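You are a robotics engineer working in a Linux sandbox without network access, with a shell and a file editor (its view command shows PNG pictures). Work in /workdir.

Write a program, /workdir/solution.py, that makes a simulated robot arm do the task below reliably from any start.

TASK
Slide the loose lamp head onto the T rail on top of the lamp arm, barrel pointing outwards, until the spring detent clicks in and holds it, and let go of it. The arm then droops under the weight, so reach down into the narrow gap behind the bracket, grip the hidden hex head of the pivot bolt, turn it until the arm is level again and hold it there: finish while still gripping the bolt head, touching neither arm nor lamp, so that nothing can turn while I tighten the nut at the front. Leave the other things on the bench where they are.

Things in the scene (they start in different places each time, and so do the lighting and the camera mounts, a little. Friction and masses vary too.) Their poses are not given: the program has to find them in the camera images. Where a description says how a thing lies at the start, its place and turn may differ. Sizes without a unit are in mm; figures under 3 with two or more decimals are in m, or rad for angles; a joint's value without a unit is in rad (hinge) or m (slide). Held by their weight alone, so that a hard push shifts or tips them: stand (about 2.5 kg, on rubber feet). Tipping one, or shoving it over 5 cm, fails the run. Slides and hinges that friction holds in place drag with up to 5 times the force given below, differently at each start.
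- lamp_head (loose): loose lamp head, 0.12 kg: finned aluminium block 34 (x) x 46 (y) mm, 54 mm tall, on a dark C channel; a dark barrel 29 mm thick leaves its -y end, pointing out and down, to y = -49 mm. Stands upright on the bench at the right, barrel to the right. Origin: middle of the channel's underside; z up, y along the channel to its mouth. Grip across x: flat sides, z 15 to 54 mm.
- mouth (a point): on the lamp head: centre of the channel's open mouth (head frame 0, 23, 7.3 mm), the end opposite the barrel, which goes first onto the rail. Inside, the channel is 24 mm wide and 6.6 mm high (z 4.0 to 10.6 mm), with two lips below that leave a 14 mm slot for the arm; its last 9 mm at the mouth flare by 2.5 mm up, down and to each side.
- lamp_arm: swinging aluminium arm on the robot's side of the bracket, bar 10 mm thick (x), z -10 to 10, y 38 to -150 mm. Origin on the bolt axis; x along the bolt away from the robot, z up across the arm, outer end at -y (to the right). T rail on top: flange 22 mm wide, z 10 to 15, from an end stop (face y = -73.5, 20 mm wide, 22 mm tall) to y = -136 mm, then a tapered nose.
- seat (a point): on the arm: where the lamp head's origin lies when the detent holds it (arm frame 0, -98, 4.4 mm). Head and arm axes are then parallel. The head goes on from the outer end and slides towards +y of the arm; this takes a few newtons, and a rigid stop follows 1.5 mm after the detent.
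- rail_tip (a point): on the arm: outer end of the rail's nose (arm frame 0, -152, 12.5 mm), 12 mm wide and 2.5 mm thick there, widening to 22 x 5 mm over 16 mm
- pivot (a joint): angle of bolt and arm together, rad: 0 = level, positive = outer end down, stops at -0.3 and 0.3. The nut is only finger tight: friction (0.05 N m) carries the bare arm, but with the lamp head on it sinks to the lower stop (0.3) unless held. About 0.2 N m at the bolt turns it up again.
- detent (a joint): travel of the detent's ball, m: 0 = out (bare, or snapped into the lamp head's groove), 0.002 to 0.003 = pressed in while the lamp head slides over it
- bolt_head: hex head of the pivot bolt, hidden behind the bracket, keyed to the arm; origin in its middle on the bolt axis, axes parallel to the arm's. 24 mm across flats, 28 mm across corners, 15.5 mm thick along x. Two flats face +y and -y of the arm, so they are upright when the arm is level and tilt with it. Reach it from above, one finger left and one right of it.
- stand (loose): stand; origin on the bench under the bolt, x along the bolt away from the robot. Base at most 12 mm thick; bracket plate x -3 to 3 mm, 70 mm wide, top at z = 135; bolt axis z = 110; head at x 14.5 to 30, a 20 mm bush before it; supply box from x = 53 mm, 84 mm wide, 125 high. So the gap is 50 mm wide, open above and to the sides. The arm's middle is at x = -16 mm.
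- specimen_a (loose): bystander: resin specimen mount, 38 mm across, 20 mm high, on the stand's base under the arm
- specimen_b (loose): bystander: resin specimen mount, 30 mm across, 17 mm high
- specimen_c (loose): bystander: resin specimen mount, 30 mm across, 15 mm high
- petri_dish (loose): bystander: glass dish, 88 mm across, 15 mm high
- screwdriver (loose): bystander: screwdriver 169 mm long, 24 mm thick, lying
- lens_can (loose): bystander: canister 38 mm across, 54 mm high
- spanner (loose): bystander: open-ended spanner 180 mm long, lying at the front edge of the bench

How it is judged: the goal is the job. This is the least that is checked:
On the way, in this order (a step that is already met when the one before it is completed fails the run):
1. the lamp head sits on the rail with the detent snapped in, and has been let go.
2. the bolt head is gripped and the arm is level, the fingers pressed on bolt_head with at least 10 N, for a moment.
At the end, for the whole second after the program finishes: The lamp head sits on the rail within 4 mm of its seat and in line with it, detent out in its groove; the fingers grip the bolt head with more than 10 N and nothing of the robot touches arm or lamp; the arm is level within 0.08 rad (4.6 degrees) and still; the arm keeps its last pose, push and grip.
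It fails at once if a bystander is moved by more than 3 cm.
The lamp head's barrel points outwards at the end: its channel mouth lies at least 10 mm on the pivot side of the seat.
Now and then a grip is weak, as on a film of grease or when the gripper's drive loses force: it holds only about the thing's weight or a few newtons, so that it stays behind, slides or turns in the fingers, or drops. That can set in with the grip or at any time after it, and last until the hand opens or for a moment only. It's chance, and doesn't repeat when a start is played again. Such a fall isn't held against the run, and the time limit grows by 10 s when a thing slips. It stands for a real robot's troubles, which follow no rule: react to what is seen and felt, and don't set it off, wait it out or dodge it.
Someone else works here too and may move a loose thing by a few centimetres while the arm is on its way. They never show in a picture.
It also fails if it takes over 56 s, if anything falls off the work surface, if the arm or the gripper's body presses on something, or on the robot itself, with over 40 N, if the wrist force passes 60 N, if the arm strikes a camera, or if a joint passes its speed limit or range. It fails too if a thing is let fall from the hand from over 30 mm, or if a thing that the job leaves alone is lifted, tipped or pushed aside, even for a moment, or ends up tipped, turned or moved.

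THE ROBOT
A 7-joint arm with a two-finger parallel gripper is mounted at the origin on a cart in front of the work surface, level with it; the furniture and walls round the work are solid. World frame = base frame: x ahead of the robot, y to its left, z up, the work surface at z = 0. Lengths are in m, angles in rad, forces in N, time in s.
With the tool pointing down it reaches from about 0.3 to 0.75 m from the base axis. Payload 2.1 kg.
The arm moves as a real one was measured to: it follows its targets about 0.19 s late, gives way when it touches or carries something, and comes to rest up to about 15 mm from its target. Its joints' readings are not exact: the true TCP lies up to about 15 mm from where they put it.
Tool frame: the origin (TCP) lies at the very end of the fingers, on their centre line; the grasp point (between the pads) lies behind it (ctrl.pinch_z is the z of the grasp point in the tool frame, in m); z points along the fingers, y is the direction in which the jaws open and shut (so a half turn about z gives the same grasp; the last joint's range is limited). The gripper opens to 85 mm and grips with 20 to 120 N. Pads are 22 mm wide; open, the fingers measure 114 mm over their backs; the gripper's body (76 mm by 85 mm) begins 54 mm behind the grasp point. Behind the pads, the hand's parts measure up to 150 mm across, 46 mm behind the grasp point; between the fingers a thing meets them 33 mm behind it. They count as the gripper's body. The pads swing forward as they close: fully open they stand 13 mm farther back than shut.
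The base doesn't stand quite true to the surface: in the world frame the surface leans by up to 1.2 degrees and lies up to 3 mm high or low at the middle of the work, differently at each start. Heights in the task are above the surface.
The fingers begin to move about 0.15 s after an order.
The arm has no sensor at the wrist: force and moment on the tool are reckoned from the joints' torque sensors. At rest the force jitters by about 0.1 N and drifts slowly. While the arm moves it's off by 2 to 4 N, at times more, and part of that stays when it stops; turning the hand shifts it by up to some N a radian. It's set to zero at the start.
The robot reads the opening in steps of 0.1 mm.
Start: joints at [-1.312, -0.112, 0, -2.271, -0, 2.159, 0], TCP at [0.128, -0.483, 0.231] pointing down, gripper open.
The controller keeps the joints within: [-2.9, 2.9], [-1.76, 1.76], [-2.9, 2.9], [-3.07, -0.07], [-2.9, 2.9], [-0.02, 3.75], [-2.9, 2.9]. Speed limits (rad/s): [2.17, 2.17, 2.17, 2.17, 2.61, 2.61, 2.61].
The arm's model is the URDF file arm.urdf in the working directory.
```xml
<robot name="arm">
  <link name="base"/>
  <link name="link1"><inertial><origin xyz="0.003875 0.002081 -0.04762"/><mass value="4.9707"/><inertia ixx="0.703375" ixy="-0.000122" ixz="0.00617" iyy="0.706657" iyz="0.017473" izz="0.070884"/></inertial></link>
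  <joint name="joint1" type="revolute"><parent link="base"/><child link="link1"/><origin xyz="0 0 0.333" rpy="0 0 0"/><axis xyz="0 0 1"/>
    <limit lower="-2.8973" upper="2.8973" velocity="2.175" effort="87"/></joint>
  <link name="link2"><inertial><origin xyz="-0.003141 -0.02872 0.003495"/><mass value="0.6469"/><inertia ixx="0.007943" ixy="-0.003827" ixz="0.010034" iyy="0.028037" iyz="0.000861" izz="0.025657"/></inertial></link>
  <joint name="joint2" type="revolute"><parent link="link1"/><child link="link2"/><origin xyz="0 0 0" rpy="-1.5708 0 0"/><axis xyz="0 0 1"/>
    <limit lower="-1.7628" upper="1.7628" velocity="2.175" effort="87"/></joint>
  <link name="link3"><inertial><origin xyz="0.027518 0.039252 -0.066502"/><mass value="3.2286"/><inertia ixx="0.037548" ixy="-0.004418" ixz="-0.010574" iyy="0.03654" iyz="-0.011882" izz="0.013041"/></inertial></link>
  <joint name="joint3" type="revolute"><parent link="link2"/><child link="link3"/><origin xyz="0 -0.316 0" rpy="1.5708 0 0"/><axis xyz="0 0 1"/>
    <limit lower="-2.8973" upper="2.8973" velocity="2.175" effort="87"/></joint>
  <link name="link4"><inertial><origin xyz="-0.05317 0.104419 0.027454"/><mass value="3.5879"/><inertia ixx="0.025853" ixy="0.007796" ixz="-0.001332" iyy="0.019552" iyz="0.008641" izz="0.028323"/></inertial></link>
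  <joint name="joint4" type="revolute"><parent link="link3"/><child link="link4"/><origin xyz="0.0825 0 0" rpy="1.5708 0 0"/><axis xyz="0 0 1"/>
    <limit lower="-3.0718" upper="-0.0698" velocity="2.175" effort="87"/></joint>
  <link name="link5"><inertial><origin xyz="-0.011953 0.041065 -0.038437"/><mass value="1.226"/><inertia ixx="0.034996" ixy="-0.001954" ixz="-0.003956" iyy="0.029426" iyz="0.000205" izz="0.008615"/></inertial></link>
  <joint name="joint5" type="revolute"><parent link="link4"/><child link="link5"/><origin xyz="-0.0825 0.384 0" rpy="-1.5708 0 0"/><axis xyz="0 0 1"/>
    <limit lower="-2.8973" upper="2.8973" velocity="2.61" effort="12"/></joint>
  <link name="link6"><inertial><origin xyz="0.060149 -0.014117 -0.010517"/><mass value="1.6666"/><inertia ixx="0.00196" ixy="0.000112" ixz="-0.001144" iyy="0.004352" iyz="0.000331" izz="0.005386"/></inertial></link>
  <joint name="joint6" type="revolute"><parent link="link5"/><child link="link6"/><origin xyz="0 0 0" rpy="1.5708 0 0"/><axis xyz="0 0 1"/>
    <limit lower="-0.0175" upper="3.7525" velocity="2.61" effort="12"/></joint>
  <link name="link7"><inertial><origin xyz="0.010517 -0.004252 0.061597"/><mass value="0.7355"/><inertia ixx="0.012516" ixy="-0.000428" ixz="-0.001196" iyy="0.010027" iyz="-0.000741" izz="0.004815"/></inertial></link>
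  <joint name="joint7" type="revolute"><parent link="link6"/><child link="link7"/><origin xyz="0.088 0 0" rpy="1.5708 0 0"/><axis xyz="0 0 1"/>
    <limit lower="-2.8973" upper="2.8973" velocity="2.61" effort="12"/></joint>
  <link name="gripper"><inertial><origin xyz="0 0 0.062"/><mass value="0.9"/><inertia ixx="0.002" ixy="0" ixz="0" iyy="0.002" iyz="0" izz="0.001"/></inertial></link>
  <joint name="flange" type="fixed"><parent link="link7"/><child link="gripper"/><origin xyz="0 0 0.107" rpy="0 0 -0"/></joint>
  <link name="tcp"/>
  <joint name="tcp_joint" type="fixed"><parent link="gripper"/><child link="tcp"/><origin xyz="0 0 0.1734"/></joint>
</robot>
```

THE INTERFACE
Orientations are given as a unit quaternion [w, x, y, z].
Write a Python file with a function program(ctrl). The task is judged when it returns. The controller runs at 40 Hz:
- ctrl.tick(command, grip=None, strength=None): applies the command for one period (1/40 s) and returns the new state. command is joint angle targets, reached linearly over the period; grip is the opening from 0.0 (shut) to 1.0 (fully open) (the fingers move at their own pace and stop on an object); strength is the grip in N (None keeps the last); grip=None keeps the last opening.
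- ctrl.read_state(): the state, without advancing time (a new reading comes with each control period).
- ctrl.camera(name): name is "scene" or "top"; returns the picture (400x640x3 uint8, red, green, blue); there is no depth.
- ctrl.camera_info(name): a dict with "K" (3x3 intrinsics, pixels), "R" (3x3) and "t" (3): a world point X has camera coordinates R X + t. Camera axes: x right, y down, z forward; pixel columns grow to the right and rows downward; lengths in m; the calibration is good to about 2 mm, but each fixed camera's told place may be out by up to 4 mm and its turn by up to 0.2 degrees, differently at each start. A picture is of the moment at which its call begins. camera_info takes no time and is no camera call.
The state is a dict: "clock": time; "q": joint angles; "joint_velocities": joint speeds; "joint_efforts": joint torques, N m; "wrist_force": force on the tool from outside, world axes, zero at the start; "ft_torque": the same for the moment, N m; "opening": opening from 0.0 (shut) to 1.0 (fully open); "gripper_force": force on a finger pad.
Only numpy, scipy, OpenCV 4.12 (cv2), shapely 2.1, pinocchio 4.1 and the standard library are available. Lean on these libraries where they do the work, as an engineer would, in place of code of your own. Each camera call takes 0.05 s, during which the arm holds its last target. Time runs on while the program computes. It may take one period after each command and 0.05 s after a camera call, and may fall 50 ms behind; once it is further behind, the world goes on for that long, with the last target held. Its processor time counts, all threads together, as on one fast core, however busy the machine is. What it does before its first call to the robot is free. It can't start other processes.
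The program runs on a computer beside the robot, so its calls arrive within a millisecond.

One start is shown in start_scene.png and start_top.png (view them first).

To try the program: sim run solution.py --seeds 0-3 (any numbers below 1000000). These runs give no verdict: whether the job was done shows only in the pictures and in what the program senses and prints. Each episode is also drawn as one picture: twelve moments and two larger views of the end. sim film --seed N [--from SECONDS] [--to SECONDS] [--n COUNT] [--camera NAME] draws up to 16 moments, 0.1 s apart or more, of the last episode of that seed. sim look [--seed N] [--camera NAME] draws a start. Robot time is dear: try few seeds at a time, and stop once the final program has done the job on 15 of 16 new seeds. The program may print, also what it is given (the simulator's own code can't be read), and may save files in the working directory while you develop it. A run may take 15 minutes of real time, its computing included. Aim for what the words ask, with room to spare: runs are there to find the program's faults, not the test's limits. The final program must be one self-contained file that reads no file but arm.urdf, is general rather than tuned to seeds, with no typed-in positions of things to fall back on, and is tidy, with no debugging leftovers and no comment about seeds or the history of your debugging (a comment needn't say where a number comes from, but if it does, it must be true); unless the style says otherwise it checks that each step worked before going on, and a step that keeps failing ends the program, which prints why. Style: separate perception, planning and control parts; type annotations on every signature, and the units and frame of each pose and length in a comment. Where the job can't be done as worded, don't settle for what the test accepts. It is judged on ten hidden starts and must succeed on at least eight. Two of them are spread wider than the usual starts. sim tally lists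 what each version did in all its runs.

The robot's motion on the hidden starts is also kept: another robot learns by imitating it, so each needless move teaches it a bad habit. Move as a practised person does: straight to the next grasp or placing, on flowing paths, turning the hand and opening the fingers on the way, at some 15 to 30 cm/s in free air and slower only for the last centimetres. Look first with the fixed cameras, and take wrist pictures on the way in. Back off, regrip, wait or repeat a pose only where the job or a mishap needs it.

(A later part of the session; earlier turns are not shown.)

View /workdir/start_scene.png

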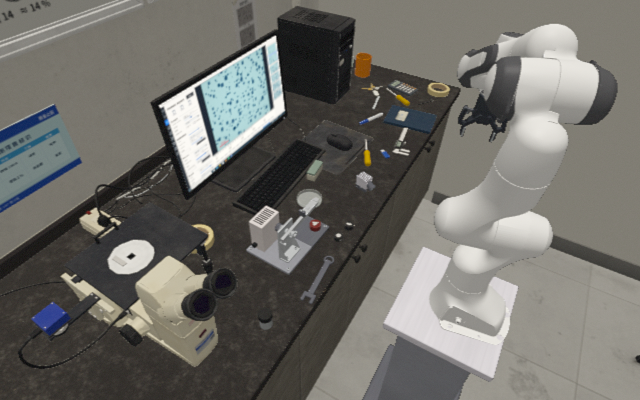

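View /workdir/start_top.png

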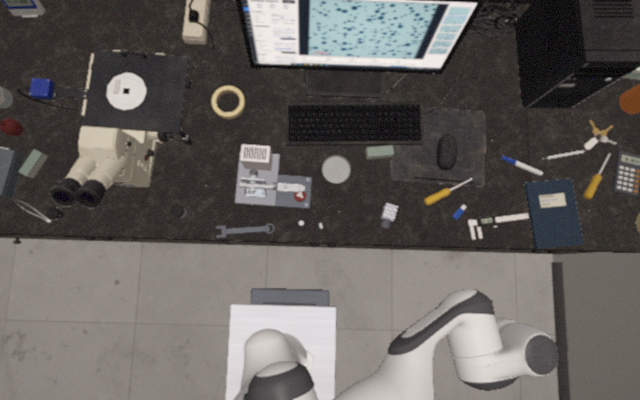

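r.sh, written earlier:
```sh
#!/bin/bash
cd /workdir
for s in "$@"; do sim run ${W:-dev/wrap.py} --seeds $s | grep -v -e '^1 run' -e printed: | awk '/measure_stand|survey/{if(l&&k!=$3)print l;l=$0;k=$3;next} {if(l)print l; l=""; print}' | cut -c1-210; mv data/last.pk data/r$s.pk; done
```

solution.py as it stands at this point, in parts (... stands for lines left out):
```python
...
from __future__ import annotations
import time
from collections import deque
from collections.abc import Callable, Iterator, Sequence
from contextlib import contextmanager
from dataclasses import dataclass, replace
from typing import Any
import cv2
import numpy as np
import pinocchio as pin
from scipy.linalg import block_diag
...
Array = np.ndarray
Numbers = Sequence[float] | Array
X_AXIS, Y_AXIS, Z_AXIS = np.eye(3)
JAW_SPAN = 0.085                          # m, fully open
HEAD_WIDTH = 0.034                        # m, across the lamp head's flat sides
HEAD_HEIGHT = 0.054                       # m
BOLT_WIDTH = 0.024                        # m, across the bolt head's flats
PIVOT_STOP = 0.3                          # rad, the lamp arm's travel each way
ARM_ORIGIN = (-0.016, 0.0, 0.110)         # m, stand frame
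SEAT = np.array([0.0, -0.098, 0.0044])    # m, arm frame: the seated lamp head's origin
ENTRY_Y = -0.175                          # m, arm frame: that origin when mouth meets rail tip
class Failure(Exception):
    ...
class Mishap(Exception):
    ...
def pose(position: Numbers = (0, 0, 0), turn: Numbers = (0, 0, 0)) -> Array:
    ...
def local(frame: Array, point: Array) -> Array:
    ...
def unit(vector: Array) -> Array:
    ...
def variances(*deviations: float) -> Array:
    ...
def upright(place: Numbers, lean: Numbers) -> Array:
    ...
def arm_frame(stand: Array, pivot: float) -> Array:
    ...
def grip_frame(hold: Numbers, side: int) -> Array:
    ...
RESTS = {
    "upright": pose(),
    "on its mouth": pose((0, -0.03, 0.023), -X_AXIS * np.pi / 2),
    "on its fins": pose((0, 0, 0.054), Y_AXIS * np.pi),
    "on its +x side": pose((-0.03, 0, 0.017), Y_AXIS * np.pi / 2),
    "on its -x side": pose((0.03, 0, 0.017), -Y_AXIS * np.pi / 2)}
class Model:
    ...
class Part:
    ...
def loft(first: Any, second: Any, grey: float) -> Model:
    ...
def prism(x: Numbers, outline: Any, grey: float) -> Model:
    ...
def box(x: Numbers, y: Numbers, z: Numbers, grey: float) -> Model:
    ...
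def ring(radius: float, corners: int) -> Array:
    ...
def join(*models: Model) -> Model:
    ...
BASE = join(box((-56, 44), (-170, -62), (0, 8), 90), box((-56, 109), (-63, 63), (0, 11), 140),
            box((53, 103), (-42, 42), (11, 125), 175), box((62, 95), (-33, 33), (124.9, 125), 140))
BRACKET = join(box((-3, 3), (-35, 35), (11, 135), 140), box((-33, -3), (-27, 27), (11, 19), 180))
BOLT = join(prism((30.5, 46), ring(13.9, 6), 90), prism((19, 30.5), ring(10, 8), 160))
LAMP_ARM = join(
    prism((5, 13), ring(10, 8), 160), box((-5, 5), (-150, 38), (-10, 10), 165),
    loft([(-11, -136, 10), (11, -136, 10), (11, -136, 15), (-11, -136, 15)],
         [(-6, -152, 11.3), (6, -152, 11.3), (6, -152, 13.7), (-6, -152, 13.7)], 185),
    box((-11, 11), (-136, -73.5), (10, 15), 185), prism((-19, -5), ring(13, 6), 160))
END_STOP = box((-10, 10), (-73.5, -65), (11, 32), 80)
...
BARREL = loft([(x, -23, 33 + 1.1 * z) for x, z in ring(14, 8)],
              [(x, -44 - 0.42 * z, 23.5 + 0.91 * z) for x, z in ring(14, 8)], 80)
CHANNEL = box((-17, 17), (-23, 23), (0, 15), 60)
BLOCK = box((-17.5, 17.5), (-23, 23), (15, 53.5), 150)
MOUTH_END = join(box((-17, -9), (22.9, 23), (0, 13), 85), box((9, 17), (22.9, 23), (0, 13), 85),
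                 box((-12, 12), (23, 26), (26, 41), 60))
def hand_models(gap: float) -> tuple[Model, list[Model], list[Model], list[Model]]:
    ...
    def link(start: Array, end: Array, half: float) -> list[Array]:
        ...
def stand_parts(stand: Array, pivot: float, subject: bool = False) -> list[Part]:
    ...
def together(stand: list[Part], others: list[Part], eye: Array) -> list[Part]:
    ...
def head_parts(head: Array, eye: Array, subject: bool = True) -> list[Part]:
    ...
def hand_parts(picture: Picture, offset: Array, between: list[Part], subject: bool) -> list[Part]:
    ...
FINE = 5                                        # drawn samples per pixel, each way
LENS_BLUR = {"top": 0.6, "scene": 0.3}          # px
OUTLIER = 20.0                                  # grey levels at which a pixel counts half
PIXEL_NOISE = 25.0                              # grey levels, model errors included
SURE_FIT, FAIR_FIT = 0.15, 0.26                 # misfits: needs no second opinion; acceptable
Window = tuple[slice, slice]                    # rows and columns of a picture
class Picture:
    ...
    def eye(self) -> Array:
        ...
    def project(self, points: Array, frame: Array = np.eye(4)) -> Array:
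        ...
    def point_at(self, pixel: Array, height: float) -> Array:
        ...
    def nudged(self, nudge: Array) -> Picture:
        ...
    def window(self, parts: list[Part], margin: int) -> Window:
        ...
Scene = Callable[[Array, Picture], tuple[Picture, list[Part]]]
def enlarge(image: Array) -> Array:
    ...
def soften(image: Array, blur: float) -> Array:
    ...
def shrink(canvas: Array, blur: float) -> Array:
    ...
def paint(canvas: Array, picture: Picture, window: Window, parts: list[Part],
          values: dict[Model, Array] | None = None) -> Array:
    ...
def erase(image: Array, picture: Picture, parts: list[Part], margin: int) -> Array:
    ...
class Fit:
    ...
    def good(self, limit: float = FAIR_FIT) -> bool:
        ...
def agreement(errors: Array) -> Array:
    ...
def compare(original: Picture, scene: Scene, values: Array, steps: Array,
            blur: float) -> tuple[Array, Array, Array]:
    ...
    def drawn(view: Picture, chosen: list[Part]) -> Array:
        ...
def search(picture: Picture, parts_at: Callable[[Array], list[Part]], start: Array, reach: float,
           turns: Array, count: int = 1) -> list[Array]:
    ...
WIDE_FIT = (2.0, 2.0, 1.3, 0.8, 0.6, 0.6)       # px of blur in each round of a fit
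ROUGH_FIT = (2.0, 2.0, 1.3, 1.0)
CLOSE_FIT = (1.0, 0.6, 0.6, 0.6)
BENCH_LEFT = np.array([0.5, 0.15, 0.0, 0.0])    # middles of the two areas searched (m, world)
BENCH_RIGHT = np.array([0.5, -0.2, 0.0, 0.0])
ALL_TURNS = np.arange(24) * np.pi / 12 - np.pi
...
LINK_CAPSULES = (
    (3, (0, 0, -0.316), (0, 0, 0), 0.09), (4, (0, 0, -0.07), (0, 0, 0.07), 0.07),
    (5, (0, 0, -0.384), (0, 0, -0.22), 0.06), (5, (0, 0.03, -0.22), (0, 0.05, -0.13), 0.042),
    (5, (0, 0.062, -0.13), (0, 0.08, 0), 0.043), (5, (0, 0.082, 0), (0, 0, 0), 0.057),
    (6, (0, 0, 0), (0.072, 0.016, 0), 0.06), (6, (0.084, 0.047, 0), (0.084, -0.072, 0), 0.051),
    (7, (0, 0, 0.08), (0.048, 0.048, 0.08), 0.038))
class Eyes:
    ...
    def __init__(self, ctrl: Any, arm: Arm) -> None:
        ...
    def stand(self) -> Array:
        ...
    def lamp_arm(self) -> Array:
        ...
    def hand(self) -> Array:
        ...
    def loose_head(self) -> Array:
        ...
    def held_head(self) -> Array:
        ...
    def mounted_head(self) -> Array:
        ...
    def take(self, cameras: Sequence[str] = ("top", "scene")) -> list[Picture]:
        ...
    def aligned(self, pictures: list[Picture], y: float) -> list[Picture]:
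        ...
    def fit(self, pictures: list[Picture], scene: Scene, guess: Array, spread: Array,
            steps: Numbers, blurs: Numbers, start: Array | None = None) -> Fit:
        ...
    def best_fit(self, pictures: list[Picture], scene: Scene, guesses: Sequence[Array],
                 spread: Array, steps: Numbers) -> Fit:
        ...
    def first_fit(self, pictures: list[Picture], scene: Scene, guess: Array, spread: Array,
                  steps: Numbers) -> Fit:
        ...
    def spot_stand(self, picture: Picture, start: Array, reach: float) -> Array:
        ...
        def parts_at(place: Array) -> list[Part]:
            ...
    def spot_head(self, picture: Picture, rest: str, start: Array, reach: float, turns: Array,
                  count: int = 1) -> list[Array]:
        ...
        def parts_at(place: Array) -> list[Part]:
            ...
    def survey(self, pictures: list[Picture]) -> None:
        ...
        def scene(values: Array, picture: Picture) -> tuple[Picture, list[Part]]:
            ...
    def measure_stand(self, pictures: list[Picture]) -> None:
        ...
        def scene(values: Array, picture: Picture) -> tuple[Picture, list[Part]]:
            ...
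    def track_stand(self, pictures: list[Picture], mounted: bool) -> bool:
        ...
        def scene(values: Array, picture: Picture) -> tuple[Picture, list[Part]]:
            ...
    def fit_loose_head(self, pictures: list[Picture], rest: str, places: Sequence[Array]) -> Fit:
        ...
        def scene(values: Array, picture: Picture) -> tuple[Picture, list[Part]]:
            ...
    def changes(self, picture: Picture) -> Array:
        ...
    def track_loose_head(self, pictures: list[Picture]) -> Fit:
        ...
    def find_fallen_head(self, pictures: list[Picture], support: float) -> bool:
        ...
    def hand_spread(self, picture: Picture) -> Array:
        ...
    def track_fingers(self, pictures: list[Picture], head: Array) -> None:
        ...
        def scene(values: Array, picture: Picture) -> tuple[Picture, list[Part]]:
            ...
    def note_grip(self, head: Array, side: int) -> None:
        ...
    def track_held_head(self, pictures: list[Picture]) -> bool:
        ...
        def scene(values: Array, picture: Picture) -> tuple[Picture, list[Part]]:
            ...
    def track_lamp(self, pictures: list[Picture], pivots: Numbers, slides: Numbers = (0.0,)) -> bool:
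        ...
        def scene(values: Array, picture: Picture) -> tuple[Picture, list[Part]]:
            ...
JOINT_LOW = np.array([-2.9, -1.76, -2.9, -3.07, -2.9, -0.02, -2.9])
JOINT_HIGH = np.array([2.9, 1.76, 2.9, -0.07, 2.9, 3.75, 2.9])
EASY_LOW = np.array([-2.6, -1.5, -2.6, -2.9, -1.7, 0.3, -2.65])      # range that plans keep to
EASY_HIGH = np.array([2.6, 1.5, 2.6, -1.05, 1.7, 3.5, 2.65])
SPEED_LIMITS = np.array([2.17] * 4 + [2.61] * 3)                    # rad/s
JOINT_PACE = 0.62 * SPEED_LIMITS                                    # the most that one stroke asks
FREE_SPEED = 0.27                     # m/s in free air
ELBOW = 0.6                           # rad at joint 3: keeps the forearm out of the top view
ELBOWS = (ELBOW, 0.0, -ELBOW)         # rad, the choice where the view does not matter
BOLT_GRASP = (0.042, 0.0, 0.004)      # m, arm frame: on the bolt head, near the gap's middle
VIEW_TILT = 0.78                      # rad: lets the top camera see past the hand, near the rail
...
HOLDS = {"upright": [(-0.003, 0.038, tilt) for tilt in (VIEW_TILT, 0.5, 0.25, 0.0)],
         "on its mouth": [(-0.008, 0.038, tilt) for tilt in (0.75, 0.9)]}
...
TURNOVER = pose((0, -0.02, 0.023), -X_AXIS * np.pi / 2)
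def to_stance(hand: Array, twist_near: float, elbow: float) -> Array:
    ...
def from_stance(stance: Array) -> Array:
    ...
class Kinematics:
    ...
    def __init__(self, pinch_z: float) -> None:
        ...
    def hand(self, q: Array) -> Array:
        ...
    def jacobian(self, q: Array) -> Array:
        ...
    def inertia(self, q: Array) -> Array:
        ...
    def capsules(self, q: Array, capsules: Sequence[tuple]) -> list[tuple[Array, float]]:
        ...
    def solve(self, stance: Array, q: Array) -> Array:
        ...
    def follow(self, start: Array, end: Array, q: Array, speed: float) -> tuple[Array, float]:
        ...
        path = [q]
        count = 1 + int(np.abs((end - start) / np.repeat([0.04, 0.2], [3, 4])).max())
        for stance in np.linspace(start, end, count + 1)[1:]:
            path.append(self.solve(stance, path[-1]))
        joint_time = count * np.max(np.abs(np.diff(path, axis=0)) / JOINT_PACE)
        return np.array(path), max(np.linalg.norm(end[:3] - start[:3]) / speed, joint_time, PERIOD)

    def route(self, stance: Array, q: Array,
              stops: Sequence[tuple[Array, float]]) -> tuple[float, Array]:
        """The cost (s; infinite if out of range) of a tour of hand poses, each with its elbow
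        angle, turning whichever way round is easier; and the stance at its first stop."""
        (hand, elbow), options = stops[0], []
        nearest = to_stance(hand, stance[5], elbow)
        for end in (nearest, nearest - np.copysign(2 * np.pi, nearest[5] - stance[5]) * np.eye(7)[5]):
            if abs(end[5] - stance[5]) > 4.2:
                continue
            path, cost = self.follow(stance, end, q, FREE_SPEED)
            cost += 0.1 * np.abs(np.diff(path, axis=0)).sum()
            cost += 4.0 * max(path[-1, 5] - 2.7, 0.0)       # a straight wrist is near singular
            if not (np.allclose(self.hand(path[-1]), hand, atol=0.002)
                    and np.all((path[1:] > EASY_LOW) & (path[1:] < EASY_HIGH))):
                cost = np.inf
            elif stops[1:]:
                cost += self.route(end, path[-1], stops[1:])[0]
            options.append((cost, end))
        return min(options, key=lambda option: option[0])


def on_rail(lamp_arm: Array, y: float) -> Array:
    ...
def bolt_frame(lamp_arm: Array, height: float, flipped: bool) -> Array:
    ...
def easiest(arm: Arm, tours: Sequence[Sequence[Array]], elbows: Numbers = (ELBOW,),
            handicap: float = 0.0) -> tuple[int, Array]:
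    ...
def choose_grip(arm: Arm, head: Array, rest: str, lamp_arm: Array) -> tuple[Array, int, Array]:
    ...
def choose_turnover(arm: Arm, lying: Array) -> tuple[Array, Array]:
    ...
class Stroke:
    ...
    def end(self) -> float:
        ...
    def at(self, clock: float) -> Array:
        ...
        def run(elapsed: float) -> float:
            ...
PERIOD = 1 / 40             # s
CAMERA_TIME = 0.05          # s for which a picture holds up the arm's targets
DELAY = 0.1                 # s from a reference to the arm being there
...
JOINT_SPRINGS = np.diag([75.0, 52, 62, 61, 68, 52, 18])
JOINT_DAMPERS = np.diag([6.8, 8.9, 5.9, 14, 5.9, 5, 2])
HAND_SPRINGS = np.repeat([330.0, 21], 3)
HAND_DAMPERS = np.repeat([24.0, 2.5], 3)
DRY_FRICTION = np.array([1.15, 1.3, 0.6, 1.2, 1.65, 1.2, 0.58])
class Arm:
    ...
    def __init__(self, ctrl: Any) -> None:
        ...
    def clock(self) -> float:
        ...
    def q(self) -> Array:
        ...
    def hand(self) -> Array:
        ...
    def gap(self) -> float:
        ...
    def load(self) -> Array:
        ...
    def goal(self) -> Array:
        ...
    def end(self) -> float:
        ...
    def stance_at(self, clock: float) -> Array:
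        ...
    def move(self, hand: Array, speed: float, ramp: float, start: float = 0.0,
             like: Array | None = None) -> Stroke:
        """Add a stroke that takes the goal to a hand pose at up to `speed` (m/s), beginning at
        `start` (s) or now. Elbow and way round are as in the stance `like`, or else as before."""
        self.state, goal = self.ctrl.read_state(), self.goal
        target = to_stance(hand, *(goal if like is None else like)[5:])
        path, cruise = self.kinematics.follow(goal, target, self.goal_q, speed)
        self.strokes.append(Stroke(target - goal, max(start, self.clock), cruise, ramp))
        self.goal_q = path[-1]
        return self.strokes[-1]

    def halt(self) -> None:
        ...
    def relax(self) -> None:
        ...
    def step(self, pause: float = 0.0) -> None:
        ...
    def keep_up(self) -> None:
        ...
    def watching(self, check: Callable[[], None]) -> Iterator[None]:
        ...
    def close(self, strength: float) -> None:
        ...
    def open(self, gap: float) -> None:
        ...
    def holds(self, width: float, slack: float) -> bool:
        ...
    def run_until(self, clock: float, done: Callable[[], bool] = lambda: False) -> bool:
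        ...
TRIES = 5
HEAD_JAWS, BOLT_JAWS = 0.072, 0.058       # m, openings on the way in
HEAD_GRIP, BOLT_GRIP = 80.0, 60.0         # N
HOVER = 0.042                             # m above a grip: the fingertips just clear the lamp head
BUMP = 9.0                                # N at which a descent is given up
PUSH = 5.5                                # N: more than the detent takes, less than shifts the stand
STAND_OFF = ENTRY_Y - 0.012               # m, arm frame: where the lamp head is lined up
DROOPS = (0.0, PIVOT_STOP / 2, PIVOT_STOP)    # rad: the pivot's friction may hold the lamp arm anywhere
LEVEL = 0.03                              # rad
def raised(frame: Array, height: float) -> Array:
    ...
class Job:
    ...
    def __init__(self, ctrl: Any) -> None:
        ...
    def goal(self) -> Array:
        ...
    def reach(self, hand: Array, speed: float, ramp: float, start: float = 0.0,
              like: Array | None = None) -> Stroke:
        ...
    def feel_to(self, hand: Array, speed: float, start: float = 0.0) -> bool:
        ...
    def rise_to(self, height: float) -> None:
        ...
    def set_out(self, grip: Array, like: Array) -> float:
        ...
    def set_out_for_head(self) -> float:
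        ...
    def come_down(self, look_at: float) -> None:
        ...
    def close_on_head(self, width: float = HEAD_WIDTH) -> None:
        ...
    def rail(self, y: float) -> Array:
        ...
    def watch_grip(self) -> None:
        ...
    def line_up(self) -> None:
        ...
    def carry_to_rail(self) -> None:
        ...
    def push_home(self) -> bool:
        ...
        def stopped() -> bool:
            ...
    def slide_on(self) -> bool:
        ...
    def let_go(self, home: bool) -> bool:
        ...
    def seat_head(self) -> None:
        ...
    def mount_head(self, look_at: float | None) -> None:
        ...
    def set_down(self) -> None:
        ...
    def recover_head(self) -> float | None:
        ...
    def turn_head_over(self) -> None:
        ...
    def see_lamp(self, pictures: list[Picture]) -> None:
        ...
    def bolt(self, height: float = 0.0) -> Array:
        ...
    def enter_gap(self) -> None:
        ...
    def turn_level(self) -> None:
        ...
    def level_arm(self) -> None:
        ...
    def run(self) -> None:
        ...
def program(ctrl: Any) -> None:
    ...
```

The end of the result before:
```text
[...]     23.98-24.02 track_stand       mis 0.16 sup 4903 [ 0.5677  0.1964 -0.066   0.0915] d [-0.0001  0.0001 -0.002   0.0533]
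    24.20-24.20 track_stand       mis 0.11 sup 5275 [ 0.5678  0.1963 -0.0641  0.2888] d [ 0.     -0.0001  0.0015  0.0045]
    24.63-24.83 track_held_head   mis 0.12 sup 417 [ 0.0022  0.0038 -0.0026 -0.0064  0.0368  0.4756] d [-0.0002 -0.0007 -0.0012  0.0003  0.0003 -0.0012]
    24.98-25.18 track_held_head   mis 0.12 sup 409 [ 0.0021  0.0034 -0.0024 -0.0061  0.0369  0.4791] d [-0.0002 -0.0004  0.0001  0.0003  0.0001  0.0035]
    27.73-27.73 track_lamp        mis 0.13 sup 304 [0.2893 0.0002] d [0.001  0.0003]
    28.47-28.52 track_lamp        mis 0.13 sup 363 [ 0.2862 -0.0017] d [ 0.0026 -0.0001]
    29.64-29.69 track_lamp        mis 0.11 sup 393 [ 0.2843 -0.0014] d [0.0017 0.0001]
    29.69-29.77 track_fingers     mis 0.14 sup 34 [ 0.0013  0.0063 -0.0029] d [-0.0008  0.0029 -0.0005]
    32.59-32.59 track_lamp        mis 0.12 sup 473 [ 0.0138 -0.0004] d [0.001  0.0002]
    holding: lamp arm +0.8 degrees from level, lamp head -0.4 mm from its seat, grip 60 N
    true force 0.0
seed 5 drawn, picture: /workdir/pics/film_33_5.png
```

```bash
cd /workdir; t(){ echo "$1" > dev/inject.json; dev/r.sh $2 | grep -v -e survey -e measure_stand; }
t '{"at":"carry_to_rail","tip":[0,1.35,0]}' 4
t '{"at":"push_home","t":0.9,"gap":33.9,"grease":1}' 5
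```

```text
seed 4: stopped at 56.00 s: out of time (56.0 s, 0.19 s of it while the program computed)
  peaks (forces smoothed over 0.04 s; joint_speed as a share of its limit): {'wrist_N': 2.65, 'joint_speed': 0.31}
     2.49- 2.57 fit_loose_head    mis 0.09 sup 408 [ 0.513  -0.2558 -0.0652] d [ 0.    -0.     0.001]
     2.57- 2.67 track_fingers     mis 0.09 sup 141 [ 0.001   0.0089 -0.0024] d [ 0.001   0.0089 -0.0024]
     2.87- 2.94 fit_loose_head    mis 0.10 sup 382 [ 0.5129 -0.2555 -0.0688] d [-0.      0.0002 -0.0006]
     2.94- 3.04 track_fingers     mis 0.11 sup 138 [ 0.0011  0.0083 -0.0025] d [ 0.     -0.0006 -0.0001]
    INJECT {'at': 'carry_to_rail', 'tip': [0, 1.35, 0]} 4.37
seed 4 drawn, picture: /workdir/pics/film_34_4.png
seed 5: ran (16.01 s, 0.46 s of it while the program computed)
  peaks (forces smoothed over 0.04 s; joint_speed as a share of its limit): {'wrist_N': 7.16, 'joint_speed': 0.55}
     2.43- 2.51 fit_loose_head    mis 0.10 sup 289 [ 0.4845 -0.2837  0.6062] d [0.0004 0.     0.0003]
     2.51- 2.63 track_fingers     mis 0.12 sup 97 [ 0.0055  0.0071 -0.0008] d [ 0.0055  0.0071 -0.0008]
     2.86- 2.93 fit_loose_head    mis 0.10 sup 161 [ 0.4846 -0.284   0.6094] d [0.0001 0.0001 0.008 ]
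     2.93- 3.03 track_fingers     mis 0.10 sup 93 [ 0.006   0.007  -0.0021] d [ 0.0005 -0.0001 -0.0013]
     5.96- 6.16 track_held_head   mis 0.13 sup 463 [ 0.0027  0.0049 -0.0006  0.0002  0.0411  0.7792] d [-0.0033 -0.0021  0.0015  0.0029  0.0021 -0.0022]
     6.28- 6.48 track_held_head   mis 0.12 sup 439 [ 0.0026  0.005  -0.0004  0.0003  0.0413  0.7864] d [-0.0001  0.0001  0.0003  0.0001  0.0002  0.0071]
    INJECT {'at': 'push_home', 't': 0.9, 'gap': 33.9, 'grease': 1} 6.58
     9.13- 9.13 track_lamp        mis 0.14 sup 314 [0.1308 0.001 ] d [0.0033 0.0006]
     9.86- 9.88 track_lamp        mis 0.14 sup 319 [ 0.2833 -0.0013] d [0.0038 0.0001]
    11.06-11.08 track_lamp        mis 0.12 sup 385 [ 0.2856 -0.0012] d [0.0039 0.    ]
    11.21-11.31 track_stand       mis 0.15 sup 2612 [ 0.5678  0.1961 -0.0587  0.2909] d [ 0.0001  0.0003 -0.0034 -0.0009]
    11.46-11.51 track_lamp        mis 0.12 sup 388 [ 0.2918 -0.0016] d [ 0.0045 -0.0002]
    11.51-11.56 track_fingers     mis 0.13 sup 32 [ 0.0004  0.0071 -0.0006] d [-0.0021  0.0021 -0.0002]
    14.41-14.41 track_lamp        mis 0.11 sup 495 [0.0204 0.0011] d [-0.0011  0.0002]
    14.41-14.41 track_stand       mis 0.14 sup 2822 [ 0.5675  0.1962 -0.0595  0.0175] d [-0.0003  0.0001 -0.0008 -0.0029]
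    holding: lamp arm +1.2 degrees from level, lamp head +1.1 mm from its seat, grip 61 N
    true force 1.9211847335100174
seed 5 drawn, picture: /workdir/pics/film_35_5.png
mv: cannot stat 'data/last.pk': No such file or directory
```

```bash
cd /workdir; python - <<'E'
exec(open('dev/ed.py').read())
rep('''        self.strokes.append(Stroke(target - goal''','''        if not self.kinematics.arrives(path, hand, JOINT_LOW + 0.04, JOINT_HIGH - 0.04):
            raise Failure("the next pose is out of the arm's reach")
        self.strokes.append(Stroke(target - goal''')
rep('''            if not (np.allclose(self.hand(path[-1]), hand, atol=0.002)
                    and np.all((path[1:] > EASY_LOW) & (path[1:] < EASY_HIGH))):
''','''            if not self.arrives(path, hand, EASY_LOW, EASY_HIGH):
''')
rep('''    def route(self''','''    def arrives(self, path: Array, hand: Array, low: Array, high: Array) -> bool:
        """Whether a joint path ends at the hand pose, and keeps within a range (rad) or at least
        gets no further out of it than it starts."""
        inside = (path >= np.minimum(low, path[0])) & (path <= np.maximum(high, path[0]))
        return bool(inside.all()) and np.allclose(self.hand(path[-1]), hand, atol=0.002)

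    def route(self''')
save()
E
t(){ echo "$1" > dev/inject.json; dev/r.sh $2 | grep -v -e survey -e measure_stand; }
t '{"at":"carry_to_rail","tip":[0,-1.3,0]}' 4
t '{"at":"push_home","t":1.2,"gap":33.925,"grease":1}' 5
```

```text
seed 4: ran (24.14 s, 0.59 s of it while the program computed)
  peaks (forces smoothed over 0.04 s; joint_speed as a share of its limit): {'wrist_N': 26.24, 'joint_speed': 0.62}
     2.49- 2.57 fit_loose_head    mis 0.09 sup 408 [ 0.513  -0.2558 -0.0652] d [ 0.    -0.     0.001]
     2.57- 2.67 track_fingers     mis 0.09 sup 141 [ 0.001   0.0089 -0.0024] d [ 0.001   0.0089 -0.0024]
     2.87- 2.94 fit_loose_head    mis 0.10 sup 382 [ 0.5129 -0.2555 -0.0688] d [-0.      0.0002 -0.0006]
     2.94- 3.07 track_fingers     mis 0.11 sup 138 [ 0.0011  0.0083 -0.0025] d [ 0.     -0.0006 -0.0001]
    INJECT {'at': 'carry_to_rail', 'tip': [0, -1.3, 0]} 4.39
    tipped; going for a new grip
    10.12-10.19 fit_loose_head    mis 0.41 sup -48 [ 0.5343 -0.2667  0.0825] d [ 0.0064 -0.0007  0.0156]
    10.19-10.19 fit_loose_head    mis 0.15 sup 328 [ 0.5607 -0.2927 -1.1227] d [-0.      0.0009 -0.224 ]
    11.92-11.99 fit_loose_head    mis 0.14 sup 314 [ 0.5609 -0.2937 -1.2086] d [-0.      0.0002 -0.0092]
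    11.99-12.12 track_fingers     mis 0.09 sup 101 [-0.0019  0.0086 -0.005 ] d [-0.003   0.0002 -0.0025]
    12.34-12.42 fit_loose_head    mis 0.11 sup 336 [ 0.5611 -0.294  -1.1978] d [0.0002 0.0002 0.0099]
    12.42-12.52 track_fingers     mis 0.11 sup 113 [-0.002   0.0084 -0.0058] d [-0.0001 -0.0002 -0.0008]
    15.29-15.49 track_held_head   mis 0.11 sup 455 [-0.0008  0.0075 -0.0027 -0.0048  0.038   0.7871] d [ 0.0011 -0.0009  0.0031 -0.0019 -0.0012  0.0061]
    15.64-15.84 track_held_head   mis 0.11 sup 504 [-0.0009  0.0072 -0.0028 -0.0044  0.0386  0.7853] d [-0.0001 -0.0004 -0.0001  0.0004  0.0006 -0.0018]
    18.39-18.39 track_lamp        mis 0.11 sup 345 [-0.0045  0.0011] d [-0.002   0.0016]
    19.12-19.17 track_lamp        mis 0.11 sup 400 [-0.0064 -0.0001] d [0.0003 0.0006]
    20.44-20.49 track_lamp        mis 0.10 sup 442 [-0.013   0.0008] d [0.0001 0.0009]
    20.59-20.69 track_stand       mis 0.09 sup 2864 [ 0.5545  0.1566 -0.1187 -0.003 ] d [ 0.      0.0002 -0.0035 -0.0066]
    20.84-20.89 track_lamp        mis 0.10 sup 436 [-0.0035  0.0007] d [-0.0026  0.0008]
    20.89-20.94 track_fingers     mis 0.13 sup 50 [-0.0039  0.0095 -0.0049] d [-0.003   0.0023 -0.0022]
    22.54-22.54 track_lamp        mis 0.10 sup 535 [0.0069 0.0016] d [-0.0029  0.0001]
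    holding: lamp arm +0.4 degrees from level, lamp head +1.6 mm from its seat, grip 59 N
seed 4 drawn, picture: /workdir/pics/film_36_4.png
seed 5: ran (16.17 s, 0.47 s of it while the program computed)
  peaks (forces smoothed over 0.04 s; joint_speed as a share of its limit): {'wrist_N': 7.01, 'joint_speed': 0.55}
     2.43- 2.51 fit_loose_head    mis 0.10 sup 289 [ 0.4845 -0.2837  0.6062] d [0.0004 0.     0.0003]
     2.51- 2.63 track_fingers     mis 0.12 sup 97 [ 0.0055  0.0071 -0.0008] d [ 0.0055  0.0071 -0.0008]
     2.83- 2.91 fit_loose_head    mis 0.10 sup 161 [ 0.4846 -0.284   0.6094] d [0.0001 0.0001 0.008 ]
     2.91- 3.03 track_fingers     mis 0.10 sup 93 [ 0.006   0.007  -0.0021] d [ 0.0005 -0.0001 -0.0013]
     5.96- 6.16 track_held_head   mis 0.13 sup 463 [ 0.0027  0.0049 -0.0006  0.0002  0.0411  0.7792] d [-0.0033 -0.0021  0.0015  0.0029  0.0021 -0.0022]
     6.31- 6.51 track_held_head   mis 0.11 sup 447 [ 0.0025  0.005  -0.0002  0.0004  0.0414  0.7806] d [-0.0002  0.0001  0.0005  0.0002  0.0004  0.0014]
    INJECT {'at': 'push_home', 't': 1.2, 'gap': 33.925, 'grease': 1} 6.63
     9.21- 9.21 track_lamp        mis 0.15 sup 308 [0.0717 0.001 ] d [-0.0012  0.0005]
     9.97-10.02 track_lamp        mis 0.14 sup 322 [ 0.2833 -0.0014] d [0.0032 0.0002]
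    11.17-11.19 track_lamp        mis 0.12 sup 390 [ 0.2849 -0.0012] d [0.0042 0.0001]
    11.32-11.42 track_stand       mis 0.15 sup 2618 [ 0.5677  0.1961 -0.0589  0.2886] d [ 0.0001  0.0002 -0.0022  0.0003]
    11.57-11.62 track_lamp        mis 0.12 sup 391 [ 0.2911 -0.0016] d [ 0.0058 -0.0003]
    11.62-11.69 track_fingers     mis 0.14 sup 31 [-0.0004  0.0082  0.0004] d [-0.003   0.0031  0.0005]
    14.57-14.57 track_lamp        mis 0.11 sup 488 [0.0205 0.0008] d [-0.0006  0.0002]
    14.57-14.57 track_stand       mis 0.14 sup 2832 [ 0.5675  0.1961 -0.0605  0.0165] d [-0.0002  0.     -0.0016 -0.004 ]
    holding: lamp arm +1.2 degrees from level, lamp head +0.8 mm from its seat, grip 60 N
    true force 1.3401943445205688
seed 5 drawn, picture: /workdir/pics/film_37_5.png
```

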